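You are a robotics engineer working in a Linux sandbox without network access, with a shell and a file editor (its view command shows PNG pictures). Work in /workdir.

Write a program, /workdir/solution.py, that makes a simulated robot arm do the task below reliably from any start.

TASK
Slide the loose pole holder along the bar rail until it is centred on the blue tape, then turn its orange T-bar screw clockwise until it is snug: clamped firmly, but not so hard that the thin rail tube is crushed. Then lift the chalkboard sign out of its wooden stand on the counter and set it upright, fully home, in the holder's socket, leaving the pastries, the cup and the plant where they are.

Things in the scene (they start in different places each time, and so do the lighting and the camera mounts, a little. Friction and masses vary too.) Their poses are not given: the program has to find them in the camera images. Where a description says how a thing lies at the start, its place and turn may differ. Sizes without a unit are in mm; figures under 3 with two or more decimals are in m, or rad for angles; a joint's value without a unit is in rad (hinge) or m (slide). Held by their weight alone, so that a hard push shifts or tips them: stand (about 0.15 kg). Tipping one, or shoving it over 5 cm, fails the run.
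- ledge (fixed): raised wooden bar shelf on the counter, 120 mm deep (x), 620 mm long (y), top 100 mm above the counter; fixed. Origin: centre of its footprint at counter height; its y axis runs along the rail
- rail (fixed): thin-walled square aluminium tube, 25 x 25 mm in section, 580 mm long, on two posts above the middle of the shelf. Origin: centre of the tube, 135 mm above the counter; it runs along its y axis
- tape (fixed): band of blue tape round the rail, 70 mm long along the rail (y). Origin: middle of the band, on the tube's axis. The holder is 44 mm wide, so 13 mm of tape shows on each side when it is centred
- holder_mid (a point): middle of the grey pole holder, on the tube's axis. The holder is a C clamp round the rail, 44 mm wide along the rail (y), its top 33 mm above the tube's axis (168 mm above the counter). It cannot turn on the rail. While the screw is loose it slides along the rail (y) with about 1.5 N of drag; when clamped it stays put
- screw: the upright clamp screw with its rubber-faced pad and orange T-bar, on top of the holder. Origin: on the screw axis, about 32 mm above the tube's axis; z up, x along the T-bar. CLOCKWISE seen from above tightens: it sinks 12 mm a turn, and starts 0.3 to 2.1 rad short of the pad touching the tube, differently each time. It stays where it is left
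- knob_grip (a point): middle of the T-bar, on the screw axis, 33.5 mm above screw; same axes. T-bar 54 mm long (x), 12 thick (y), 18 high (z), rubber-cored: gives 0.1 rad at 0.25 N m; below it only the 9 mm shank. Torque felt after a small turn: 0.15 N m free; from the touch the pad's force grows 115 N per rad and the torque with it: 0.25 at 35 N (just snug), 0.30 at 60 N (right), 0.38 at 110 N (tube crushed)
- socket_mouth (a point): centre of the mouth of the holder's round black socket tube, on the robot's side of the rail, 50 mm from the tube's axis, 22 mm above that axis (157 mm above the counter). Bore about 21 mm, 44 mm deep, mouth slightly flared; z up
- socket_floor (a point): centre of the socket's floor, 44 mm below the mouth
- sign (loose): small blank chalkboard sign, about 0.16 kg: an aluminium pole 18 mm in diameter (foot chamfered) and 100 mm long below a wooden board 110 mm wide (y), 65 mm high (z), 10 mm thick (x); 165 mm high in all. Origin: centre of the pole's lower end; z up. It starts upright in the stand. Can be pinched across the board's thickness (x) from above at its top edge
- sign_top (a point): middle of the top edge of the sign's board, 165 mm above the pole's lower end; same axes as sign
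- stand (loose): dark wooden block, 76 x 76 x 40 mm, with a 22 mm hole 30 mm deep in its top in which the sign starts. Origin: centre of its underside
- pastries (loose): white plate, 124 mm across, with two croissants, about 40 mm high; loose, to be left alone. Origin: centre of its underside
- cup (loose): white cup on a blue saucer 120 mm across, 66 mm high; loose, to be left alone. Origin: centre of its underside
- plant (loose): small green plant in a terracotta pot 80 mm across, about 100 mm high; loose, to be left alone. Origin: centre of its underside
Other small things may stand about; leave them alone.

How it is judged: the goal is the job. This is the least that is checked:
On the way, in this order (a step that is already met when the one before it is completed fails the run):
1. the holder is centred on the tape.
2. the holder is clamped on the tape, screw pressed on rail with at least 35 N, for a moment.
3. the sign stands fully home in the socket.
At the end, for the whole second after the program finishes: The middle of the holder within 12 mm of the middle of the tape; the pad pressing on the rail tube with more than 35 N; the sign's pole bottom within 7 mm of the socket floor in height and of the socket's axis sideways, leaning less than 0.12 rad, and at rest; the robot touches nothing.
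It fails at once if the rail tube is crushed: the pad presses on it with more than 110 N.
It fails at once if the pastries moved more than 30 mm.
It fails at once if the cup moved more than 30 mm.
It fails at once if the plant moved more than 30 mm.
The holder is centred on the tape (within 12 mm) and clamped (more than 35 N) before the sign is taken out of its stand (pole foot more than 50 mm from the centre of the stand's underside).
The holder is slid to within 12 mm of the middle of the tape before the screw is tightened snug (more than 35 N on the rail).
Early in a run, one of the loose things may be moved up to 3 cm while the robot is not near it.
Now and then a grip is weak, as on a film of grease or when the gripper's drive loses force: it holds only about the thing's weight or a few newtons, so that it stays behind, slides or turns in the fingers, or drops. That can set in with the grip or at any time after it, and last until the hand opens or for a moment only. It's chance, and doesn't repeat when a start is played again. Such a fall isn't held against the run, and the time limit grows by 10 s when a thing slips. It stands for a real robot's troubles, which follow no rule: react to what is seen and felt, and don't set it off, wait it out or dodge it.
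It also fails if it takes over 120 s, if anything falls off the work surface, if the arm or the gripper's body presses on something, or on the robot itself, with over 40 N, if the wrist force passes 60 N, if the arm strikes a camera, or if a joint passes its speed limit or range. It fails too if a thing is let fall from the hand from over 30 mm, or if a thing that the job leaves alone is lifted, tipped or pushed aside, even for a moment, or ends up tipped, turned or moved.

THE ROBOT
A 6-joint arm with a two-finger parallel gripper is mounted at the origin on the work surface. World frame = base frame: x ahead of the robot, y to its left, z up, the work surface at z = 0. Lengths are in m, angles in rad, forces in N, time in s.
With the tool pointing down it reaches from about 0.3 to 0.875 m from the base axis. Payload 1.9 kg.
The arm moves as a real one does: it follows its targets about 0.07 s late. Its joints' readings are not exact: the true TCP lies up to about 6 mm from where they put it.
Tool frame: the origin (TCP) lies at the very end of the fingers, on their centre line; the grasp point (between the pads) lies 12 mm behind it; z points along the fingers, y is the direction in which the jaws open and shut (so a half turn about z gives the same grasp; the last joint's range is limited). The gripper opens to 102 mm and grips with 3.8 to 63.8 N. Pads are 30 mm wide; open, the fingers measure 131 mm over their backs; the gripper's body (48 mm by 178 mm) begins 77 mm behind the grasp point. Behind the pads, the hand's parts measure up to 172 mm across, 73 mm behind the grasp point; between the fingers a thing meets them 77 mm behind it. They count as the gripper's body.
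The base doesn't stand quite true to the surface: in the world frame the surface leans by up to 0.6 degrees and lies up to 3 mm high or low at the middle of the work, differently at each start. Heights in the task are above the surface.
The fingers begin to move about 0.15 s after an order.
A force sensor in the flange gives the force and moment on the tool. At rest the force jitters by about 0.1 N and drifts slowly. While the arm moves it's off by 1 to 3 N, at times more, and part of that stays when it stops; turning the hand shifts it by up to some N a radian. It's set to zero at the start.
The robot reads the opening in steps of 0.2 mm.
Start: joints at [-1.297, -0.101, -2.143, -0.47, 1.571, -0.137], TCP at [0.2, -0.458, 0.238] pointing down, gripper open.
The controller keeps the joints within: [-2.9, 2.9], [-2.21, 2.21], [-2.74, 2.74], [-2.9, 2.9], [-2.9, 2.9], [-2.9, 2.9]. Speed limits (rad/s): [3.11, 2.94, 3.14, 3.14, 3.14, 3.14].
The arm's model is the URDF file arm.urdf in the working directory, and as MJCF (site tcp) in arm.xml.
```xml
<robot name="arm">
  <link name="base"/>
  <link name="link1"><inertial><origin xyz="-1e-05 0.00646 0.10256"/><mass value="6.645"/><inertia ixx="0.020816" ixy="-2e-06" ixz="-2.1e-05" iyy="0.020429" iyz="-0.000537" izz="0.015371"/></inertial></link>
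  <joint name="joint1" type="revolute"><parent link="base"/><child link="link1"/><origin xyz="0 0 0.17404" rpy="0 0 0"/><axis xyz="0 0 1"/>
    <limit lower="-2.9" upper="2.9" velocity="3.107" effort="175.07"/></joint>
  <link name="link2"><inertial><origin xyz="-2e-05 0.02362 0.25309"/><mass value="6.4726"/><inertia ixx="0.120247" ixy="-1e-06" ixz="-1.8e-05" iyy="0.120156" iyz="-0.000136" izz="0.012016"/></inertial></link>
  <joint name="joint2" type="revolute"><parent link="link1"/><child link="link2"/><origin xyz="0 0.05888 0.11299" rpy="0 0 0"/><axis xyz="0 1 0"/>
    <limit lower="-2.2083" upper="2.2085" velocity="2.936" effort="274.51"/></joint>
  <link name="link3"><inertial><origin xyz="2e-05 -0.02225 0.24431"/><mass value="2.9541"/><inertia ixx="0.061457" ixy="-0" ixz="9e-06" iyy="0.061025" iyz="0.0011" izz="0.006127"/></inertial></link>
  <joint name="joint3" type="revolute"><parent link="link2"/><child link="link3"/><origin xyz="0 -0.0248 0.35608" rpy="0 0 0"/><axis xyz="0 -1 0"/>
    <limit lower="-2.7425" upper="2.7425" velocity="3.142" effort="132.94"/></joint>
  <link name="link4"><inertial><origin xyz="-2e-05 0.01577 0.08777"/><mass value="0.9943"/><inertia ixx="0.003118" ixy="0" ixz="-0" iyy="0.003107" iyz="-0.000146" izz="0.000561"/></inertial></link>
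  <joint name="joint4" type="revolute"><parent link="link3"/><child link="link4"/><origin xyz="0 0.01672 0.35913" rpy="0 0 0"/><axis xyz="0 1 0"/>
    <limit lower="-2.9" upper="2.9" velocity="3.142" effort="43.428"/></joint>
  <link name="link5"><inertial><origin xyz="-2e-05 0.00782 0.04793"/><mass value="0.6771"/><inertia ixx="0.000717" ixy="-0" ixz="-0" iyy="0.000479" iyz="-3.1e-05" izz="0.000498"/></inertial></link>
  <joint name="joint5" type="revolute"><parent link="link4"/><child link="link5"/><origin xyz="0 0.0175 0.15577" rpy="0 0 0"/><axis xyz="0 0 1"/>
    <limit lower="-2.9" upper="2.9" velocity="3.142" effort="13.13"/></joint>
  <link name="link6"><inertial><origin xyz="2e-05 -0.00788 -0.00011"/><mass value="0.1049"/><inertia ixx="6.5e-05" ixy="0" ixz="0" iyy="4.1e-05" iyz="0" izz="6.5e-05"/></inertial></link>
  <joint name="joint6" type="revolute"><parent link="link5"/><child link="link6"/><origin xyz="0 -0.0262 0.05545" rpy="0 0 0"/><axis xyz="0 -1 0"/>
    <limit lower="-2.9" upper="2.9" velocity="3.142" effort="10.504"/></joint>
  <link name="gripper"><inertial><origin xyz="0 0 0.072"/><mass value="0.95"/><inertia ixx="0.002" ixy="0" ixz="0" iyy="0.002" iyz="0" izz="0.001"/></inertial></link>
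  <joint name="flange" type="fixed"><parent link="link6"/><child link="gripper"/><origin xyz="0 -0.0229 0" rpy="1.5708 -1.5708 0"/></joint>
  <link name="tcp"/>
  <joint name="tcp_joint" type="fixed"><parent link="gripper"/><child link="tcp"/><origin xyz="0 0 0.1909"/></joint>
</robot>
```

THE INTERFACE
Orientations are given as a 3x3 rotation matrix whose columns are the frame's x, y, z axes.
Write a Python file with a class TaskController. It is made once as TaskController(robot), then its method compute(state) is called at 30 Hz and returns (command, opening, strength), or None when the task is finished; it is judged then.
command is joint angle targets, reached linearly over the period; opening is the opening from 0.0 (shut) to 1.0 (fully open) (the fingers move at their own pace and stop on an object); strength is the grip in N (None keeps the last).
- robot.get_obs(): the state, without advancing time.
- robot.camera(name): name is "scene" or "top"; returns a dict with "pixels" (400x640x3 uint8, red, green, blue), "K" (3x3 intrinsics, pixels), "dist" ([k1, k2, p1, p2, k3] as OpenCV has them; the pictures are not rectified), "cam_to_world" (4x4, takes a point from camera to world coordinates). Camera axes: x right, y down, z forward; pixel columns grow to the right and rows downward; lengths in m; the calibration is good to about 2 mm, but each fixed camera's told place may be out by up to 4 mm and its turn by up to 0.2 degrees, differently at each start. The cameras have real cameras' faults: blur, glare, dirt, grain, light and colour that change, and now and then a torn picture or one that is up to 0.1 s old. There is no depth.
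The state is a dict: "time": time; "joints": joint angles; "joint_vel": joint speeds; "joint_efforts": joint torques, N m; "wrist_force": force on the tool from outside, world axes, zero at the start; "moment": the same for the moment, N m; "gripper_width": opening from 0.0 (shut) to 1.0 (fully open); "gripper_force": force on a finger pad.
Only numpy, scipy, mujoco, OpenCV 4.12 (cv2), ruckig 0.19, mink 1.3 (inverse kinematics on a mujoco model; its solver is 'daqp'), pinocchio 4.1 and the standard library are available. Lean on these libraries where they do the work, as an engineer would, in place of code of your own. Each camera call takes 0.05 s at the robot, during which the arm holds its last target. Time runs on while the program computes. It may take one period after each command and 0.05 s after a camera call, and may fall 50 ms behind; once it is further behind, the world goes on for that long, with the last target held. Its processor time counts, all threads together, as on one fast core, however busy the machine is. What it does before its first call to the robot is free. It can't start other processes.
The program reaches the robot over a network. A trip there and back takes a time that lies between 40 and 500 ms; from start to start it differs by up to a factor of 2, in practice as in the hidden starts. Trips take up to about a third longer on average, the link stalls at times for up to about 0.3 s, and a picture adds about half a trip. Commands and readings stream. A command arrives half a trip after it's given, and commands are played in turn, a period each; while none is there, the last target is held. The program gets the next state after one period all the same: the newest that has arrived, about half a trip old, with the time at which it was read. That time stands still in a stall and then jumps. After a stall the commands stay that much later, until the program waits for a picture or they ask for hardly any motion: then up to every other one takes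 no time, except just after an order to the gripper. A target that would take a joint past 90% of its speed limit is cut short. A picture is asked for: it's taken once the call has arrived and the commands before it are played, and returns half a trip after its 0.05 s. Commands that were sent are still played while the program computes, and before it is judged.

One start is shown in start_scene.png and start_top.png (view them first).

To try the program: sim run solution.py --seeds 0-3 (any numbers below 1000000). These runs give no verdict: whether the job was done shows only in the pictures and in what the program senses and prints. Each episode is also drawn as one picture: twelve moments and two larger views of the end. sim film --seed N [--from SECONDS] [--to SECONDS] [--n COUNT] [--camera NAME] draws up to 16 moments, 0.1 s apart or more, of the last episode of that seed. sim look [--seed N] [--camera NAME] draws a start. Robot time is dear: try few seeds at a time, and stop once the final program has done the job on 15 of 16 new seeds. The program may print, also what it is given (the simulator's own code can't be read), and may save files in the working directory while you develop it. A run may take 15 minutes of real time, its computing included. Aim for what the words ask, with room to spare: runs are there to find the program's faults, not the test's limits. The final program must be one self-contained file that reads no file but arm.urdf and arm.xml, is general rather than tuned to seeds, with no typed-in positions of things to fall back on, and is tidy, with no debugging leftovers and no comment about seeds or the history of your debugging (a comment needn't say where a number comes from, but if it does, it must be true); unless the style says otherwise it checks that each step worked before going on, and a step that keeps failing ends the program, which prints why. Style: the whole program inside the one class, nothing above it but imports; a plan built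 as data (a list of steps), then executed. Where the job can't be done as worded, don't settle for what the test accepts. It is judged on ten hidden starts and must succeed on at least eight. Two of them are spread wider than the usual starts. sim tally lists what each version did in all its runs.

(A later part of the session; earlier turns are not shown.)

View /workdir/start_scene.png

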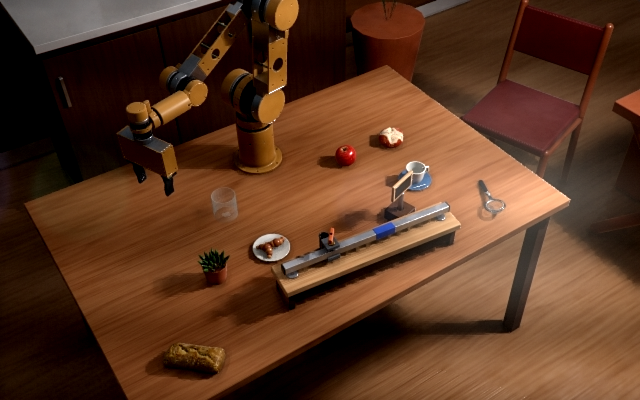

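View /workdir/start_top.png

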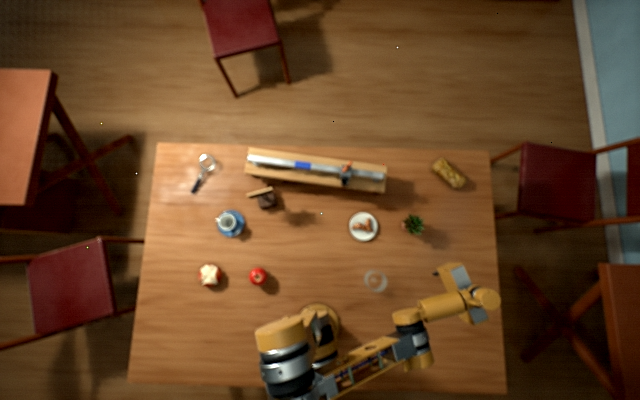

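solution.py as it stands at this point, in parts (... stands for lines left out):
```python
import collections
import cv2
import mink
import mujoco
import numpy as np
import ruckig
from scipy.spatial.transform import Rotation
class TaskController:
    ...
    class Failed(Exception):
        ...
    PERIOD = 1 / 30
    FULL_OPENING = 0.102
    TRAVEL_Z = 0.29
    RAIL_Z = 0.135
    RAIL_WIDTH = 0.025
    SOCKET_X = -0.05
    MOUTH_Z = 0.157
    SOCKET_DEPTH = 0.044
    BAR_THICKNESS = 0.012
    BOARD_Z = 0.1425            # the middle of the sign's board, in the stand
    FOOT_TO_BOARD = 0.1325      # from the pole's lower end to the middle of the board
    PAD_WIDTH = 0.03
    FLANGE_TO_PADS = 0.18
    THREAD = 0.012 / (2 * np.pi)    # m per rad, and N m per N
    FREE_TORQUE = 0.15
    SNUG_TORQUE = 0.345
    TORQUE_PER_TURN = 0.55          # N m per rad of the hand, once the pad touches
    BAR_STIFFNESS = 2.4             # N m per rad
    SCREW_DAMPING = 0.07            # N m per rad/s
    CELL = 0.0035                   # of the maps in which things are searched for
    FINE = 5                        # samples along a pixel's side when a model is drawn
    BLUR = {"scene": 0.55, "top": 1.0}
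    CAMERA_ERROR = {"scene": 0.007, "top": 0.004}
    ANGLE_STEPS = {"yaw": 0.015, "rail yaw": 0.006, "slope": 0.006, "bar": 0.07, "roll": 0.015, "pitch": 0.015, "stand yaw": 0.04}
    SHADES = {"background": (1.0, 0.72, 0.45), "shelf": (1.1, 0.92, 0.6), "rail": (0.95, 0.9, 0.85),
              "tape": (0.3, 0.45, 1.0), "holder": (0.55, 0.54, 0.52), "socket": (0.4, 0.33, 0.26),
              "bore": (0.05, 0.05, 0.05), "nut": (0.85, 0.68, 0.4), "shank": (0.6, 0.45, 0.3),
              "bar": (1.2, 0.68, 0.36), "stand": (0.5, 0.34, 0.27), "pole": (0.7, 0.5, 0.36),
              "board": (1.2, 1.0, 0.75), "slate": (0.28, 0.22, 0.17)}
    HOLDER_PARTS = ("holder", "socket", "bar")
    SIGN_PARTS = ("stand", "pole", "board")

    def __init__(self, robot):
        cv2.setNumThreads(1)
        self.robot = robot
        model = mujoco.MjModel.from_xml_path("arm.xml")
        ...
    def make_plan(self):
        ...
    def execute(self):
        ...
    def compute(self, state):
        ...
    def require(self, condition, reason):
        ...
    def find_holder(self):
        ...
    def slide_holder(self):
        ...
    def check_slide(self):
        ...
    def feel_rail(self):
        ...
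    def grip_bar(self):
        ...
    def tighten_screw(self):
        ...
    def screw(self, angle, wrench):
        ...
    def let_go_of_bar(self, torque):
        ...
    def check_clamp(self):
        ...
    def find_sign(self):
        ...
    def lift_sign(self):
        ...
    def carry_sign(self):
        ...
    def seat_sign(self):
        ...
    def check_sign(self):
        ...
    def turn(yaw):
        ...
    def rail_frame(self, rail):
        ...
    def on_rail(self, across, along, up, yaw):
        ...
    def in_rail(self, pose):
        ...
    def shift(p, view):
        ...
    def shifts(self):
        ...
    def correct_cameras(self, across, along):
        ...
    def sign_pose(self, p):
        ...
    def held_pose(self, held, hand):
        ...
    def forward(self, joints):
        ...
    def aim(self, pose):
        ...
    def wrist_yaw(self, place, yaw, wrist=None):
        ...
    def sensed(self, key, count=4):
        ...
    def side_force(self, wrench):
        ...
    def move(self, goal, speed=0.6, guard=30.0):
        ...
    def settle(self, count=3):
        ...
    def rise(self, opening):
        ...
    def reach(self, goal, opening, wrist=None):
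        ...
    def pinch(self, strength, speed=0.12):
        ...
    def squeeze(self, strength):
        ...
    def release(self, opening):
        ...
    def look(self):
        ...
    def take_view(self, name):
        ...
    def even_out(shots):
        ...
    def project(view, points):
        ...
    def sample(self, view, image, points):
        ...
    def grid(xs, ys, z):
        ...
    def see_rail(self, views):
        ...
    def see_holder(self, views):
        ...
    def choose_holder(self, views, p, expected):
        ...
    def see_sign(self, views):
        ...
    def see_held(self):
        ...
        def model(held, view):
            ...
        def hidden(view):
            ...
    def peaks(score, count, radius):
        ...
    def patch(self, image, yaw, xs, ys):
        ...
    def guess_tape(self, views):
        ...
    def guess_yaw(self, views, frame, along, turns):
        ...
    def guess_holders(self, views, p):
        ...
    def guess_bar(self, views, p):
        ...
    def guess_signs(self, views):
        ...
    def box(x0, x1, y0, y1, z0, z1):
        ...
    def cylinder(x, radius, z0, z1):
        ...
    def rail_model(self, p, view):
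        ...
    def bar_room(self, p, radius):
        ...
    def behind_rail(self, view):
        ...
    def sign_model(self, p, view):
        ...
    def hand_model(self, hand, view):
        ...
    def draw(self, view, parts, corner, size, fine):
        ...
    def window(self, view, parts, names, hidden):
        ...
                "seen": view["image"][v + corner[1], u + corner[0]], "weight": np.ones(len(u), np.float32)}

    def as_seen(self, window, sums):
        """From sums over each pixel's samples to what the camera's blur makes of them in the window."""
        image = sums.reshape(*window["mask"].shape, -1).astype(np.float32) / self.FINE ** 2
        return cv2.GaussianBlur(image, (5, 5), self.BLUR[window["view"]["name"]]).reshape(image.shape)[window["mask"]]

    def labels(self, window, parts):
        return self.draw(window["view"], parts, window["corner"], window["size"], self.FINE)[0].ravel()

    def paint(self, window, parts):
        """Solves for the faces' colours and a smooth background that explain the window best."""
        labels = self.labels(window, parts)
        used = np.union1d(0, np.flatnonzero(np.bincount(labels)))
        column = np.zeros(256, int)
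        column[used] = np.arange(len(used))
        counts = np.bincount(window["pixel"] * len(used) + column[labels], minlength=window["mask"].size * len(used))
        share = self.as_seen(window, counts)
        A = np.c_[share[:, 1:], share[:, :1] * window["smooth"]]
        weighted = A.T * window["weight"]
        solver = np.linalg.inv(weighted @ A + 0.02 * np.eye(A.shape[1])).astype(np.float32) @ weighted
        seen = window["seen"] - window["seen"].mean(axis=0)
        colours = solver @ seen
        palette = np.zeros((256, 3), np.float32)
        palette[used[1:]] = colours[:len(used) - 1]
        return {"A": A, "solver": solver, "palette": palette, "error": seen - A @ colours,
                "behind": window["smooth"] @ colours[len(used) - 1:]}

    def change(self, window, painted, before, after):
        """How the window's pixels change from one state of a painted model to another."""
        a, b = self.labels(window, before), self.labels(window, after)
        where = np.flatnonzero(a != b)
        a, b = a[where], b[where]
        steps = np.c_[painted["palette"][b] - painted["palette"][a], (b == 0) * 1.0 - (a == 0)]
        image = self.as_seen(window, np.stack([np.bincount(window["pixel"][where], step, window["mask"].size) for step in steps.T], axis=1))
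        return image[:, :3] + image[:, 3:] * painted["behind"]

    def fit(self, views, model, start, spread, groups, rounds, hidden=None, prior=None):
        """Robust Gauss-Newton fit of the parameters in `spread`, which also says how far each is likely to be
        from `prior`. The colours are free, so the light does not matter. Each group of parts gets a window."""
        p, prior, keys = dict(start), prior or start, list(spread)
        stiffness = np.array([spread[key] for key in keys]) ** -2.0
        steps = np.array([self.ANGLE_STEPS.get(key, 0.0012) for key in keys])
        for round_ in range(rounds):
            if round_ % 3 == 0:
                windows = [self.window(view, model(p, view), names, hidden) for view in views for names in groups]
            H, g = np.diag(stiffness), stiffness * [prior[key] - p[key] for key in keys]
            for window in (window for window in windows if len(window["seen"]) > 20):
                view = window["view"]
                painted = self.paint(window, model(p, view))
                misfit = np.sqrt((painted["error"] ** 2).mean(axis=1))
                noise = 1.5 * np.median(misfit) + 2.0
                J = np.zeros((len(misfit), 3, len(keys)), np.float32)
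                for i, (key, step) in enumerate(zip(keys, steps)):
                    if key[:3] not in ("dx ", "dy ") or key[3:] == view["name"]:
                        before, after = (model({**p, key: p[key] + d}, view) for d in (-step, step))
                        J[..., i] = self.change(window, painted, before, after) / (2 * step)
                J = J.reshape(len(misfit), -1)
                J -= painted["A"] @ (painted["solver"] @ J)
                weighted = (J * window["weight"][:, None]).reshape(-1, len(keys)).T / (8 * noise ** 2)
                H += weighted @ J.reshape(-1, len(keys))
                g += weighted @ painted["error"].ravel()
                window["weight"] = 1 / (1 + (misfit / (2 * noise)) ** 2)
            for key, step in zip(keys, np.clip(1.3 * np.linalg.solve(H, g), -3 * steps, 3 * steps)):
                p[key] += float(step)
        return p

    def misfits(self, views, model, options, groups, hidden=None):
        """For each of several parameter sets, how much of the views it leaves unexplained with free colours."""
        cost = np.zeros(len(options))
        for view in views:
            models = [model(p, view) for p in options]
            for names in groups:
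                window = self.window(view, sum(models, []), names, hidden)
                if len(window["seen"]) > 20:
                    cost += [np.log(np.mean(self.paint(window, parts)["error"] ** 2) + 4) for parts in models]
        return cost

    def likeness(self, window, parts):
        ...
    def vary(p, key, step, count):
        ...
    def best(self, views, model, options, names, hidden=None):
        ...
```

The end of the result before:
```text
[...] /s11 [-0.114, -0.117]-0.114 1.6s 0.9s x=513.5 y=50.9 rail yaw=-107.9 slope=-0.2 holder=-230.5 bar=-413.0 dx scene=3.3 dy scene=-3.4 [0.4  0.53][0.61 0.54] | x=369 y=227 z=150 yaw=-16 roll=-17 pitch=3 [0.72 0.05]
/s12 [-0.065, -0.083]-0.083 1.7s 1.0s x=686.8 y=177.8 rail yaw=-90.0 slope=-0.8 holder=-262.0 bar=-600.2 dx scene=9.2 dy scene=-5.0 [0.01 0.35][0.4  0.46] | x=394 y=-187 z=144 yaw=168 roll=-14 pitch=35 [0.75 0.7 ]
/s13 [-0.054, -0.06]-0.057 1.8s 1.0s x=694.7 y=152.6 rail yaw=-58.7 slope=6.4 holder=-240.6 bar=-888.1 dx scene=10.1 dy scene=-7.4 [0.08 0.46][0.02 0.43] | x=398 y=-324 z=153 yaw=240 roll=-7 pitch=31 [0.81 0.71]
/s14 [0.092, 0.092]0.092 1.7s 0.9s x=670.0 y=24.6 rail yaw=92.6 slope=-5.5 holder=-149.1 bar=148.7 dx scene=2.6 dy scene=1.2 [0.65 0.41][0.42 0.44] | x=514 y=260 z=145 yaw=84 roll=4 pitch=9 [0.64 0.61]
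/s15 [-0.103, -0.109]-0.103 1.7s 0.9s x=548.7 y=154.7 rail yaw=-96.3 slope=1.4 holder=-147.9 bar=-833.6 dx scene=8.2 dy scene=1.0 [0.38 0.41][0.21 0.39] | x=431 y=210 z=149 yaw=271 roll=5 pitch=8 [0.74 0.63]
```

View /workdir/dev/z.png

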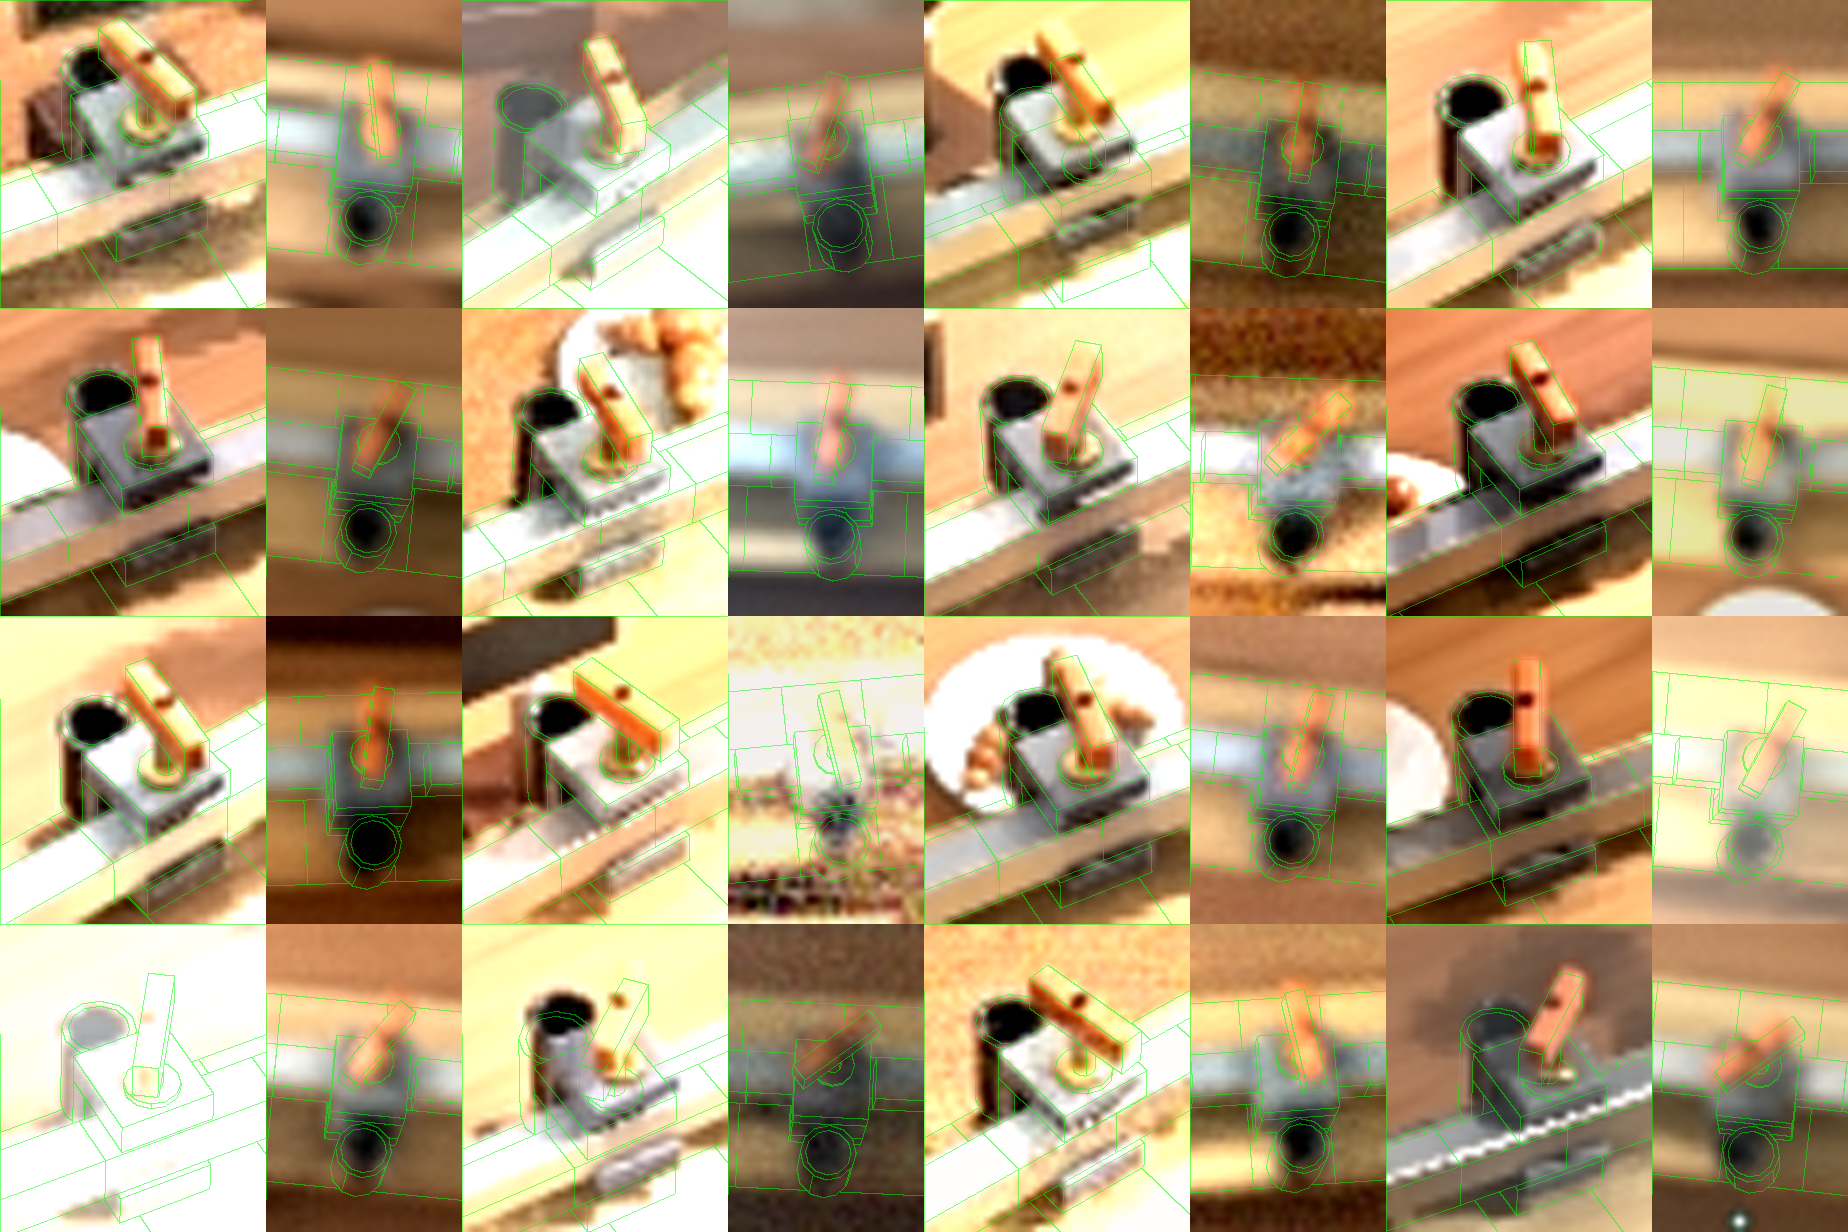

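```bash
cd /workdir; python3 - <<'E'
s=open('solution.py').read()
a=s.index('    def labels(self'); b=s.index('    def change(self')
s=s[:a]+'''    def paint(self, window, parts):
        """Solves for the faces' colours and a smooth background that explain the window best. A face may stray
        from its usual colour, more freely in brightness than in hue."""
        labels, names = self.draw(window["view"], parts, window["corner"], window["size"], self.FINE)
        used = np.union1d(0, np.flatnonzero(np.bincount(labels.ravel())))
        column = np.zeros(256, int)
        column[used] = np.arange(len(used))
        counts = np.bincount(window["pixel"] * len(used) + column[labels.ravel()], minlength=window["mask"].size * len(used))
        share = self.as_seen(window, counts)
        A = np.c_[share[:, 1:], share[:, :1] * window["smooth"]]
        faces, nodes = len(used) - 1, window["smooth"].shape[1]
        usual = np.array([self.SHADES[names[label]] for label in np.r_[used[1:], [0] * nodes].astype(int)]) @ self.OPPONENT.T
        seen, drawn = window["seen"] @ self.OPPONENT.T, A @ usual
        usual = (usual - drawn.mean(axis=0)) * np.sqrt(seen.var(axis=0).sum() / (drawn.var(axis=0).sum() + 1e-3)) + seen.mean(axis=0)
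        weighted = A.T * window["weight"]
        pulls = np.outer(self.COLOUR_PULL, np.r_[np.ones(faces), np.full(nodes, 0.1)])
        solvers = np.array([np.linalg.inv(weighted @ A + np.diag(pull)) @ weighted for pull in pulls], np.float32)
        stray = np.einsum("ckn,nc->kc", solvers, seen - A @ usual)
        colours = usual + stray
        error = seen - A @ colours
        palette = np.zeros((256, 3), np.float32)
        palette[used[1:]] = colours[:faces]
        return {"A": A, "solvers": solvers, "palette": palette, "behind": window["smooth"] @ colours[faces:], "error": error,
                "cost": ((error ** 2).sum() + (pulls.T * stray ** 2).sum()) / error.size}

'''+s[b:]
s=s.replace("a, b = self.labels(window, before), self.labels(window, after)",'''a, b = (self.draw(window["view"], parts, window["corner"], window["size"], self.FINE)[0].ravel() for parts in (before, after))''')
a=s.index('                J = np.zeros((len(misfit), 3'); b=s.index('                window["weight"] = 1 /')
s=s[:a]+'''                J = np.zeros((3, len(misfit), len(keys)), np.float32)
                for i, (key, step) in enumerate(zip(keys, steps)):
                    if key[:3] not in ("dx ", "dy ") or key[3:] == view["name"]:
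                        before, after = (model({**p, key: p[key] + d}, view) for d in (-step, step))
                        J[..., i] = self.change(window, painted, before, after).T / (2 * step)
                weighted = (J * window["weight"][:, None]).reshape(-1, len(keys)).T / (8 * noise ** 2)
                H += weighted @ (J - painted["A"] @ (painted["solvers"] @ J)).reshape(-1, len(keys))
                g += weighted @ painted["error"].T.ravel()
'''+s[b:]
s=s.replace('np.log(np.mean(self.paint(window, parts)["error"] ** 2) + 4)','np.log(self.paint(window, parts)["cost"] + 4)')
s=s.replace('''    HOLDER_PARTS =''','''    OPPONENT = np.array([[1, 1, 1], [1, 0, -1], [1, -2, 1]]) / np.sqrt([[3], [2], [6]])
    COLOUR_PULL = (1.5, 8.0, 8.0)   # in pixels' worth, for brightness and the two hue axes
    HOLDER_PARTS =''')
s=s.replace("np.clip(1.3 * np.linalg.solve(H, g)","np.clip(1.1 * np.linalg.solve(H, g)")
open('solution.py','w').write(s)
E
export OMP_NUM_THREADS=1 OPENBLAS_NUM_THREADS=1; python3 dev/off.py
```

View /workdir/dev/z.png

```text
/s00 [-0.114, -0.12]-0.117 2.1s 1.0s x=666.7 y=24.5 rail yaw=-120.8 slope=-0.3 holder=-147.1 bar=157.4 dx scene=-13.7 dy scene=7.3 [0.51 0.71][0.47 0.63] | x=539 y=-58 z=141 yaw=-292 roll=-1 pitch=-8 [0.61 0.73]
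/s01 [0.109, 0.109]0.109 2.3s 1.0s x=660.1 y=238.0 rail yaw=117.7 slope=-3.3 holder=-153.7 bar=-471.0 dx scene=1.6 dy scene=-6.2 [0.65 0.69][0.18 0.5 ] | x=437 y=210 z=141 yaw=-317 roll=-9 pitch=41 [0.87 0.67]
/s02 [-0.089, -0.101]-0.089 2.2s 1.0s x=634.3 y=94.5 rail yaw=-93.6 slope=-1.2 holder=-155.6 bar=-75.4 dx scene=-3.6 dy scene=5.1 [0.42 0.85][0.52 0.57] | x=476 y=-57 z=143 yaw=338 roll=4 pitch=8 [0.79 0.72]
/s03 [0.023, 0.017]0.023 2.2s 1.0s x=694.4 y=109.2 rail yaw=20.5 slope=0.4 holder=-209.6 bar=-507.4 dx scene=2.1 dy scene=-0.3 [0.36 0.77][0.48 0.57] | x=491 y=230 z=141 yaw=213 roll=-4 pitch=1 [0.63 0.7 ]
/s04 [-0.1, -0.109]-0.100 2.0s 1.1s x=623.5 y=41.3 rail yaw=-97.2 slope=-3.2 holder=-162.2 bar=-383.7 dx scene=-5.7 dy scene=4.2 [0.53 0.88][0.46 0.68] | x=424 y=142 z=145 yaw=222 roll=-9 pitch=11 [0.72 0.77]
/s05 [-0.039, -0.06]-0.054 2.1s 1.3s x=632.8 y=159.5 rail yaw=-47.4 slope=5.6 holder=-124.3 bar=-189.3 dx scene=-2.2 dy scene=-2.2 [0.74 0.46][0.41 0.54] | x=386 y=-257 z=139 yaw=168 roll=1 pitch=26 [0.82 0.74]
/s06 [-0.02, -0.029]-0.023 2.2s 1.1s x=626.3 y=64.9 rail yaw=-23.4 slope=0.6 holder=-248.6 bar=-778.8 dx scene=-0.5 dy scene=-0.2 [0.29 0.73][0.55 0.59] | x=517 y=-246 z=141 yaw=-1 roll=-0 pitch=13 [0.57 0.62]
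/s07 [-0.054, -0.066]-0.057 2.0s 1.2s x=542.6 y=169.9 rail yaw=-56.5 slope=5.4 holder=-228.5 bar=-187.7 dx scene=-4.6 dy scene=6.4 [0.32 0.76][0.37 0.55] | x=367 y=254 z=142 yaw=-12 roll=-4 pitch=6 [0.49 0.65]
/s08 [0.066, 0.063]0.066 2.4s 1.1s x=686.0 y=66.6 rail yaw=69.1 slope=-2.6 holder=-178.0 bar=-199.8 dx scene=7.7 dy scene=-0.7 [0.34 0.86][0.48 0.64] | x=480 y=211 z=138 yaw=-504 roll=-6 pitch=-7 [0.62 0.7 ]
/s09 [0.066, 0.066]0.066 2.6s 1.2s x=575.5 y=52.0 rail yaw=69.2 slope=0.4 holder=-143.9 bar=109.9 dx scene=-7.7 dy scene=3.7 [0.62 0.03][0.43 0.44] | x=462 y=-70 z=138 yaw=-18 roll=3 pitch=14 [0.85 0.53]
/s10 [-0.077, -0.089]-0.080 2.2s 1.1s x=620.0 y=-35.6 rail yaw=-82.1 slope=-5.3 holder=-135.8 bar=-171.3 dx scene=4.2 dy scene=2.5 [0.55 0.81][0.44 0.66] | x=476 y=288 z=143 yaw=853 roll=7 pitch=8 [0.11 0.56]
/s11 [-0.114, -0.117]-0.114 2.1s 1.1s x=515.7 y=49.3 rail yaw=-111.2 slope=3.7 holder=-230.3 bar=-471.4 dx scene=1.2 dy scene=-1.5 [0.4  0.56][0.61 0.56] | x=365 y=230 z=143 yaw=-17 roll=-17 pitch=-5 [0.72 0.22]
/s12 [-0.065, -0.083]-0.083 3.2s 1.7s x=690.0 y=179.7 rail yaw=-79.9 slope=-5.1 holder=-267.1 bar=-605.6 dx scene=4.8 dy scene=-2.3 [-0.01  0.31][0.4  0.56] | x=393 y=-188 z=139 yaw=172 roll=-19 pitch=12 [0.73 0.72]
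/s13 [-0.054, -0.06]-0.057 3.8s 1.2s x=695.2 y=152.9 rail yaw=-57.0 slope=-1.4 holder=-238.1 bar=-767.6 dx scene=1.8 dy scene=-3.2 [0.48 0.52][0.56 0.54] | x=397 y=-324 z=143 yaw=239 roll=-7 pitch=19 [0.82 0.69]
/s14 [0.092, 0.092]0.092 2.8s 1.2s x=672.8 y=22.1 rail yaw=91.5 slope=-2.3 holder=-148.0 bar=123.7 dx scene=-0.3 dy scene=2.8 [0.67 0.51][0.43 0.52] | x=514 y=262 z=142 yaw=85 roll=-2 pitch=10 [0.65 0.6 ]
/s15 [-0.103, -0.109]-0.103 3.8s 1.2s x=551.6 y=154.4 rail yaw=-94.2 slope=3.2 holder=-145.8 bar=-826.5 dx scene=3.9 dy scene=1.1 [0.39 0.44][0.24 0.52] | x=429 y=214 z=143 yaw=274 roll=3 pitch=6 [0.75 0.66]
```

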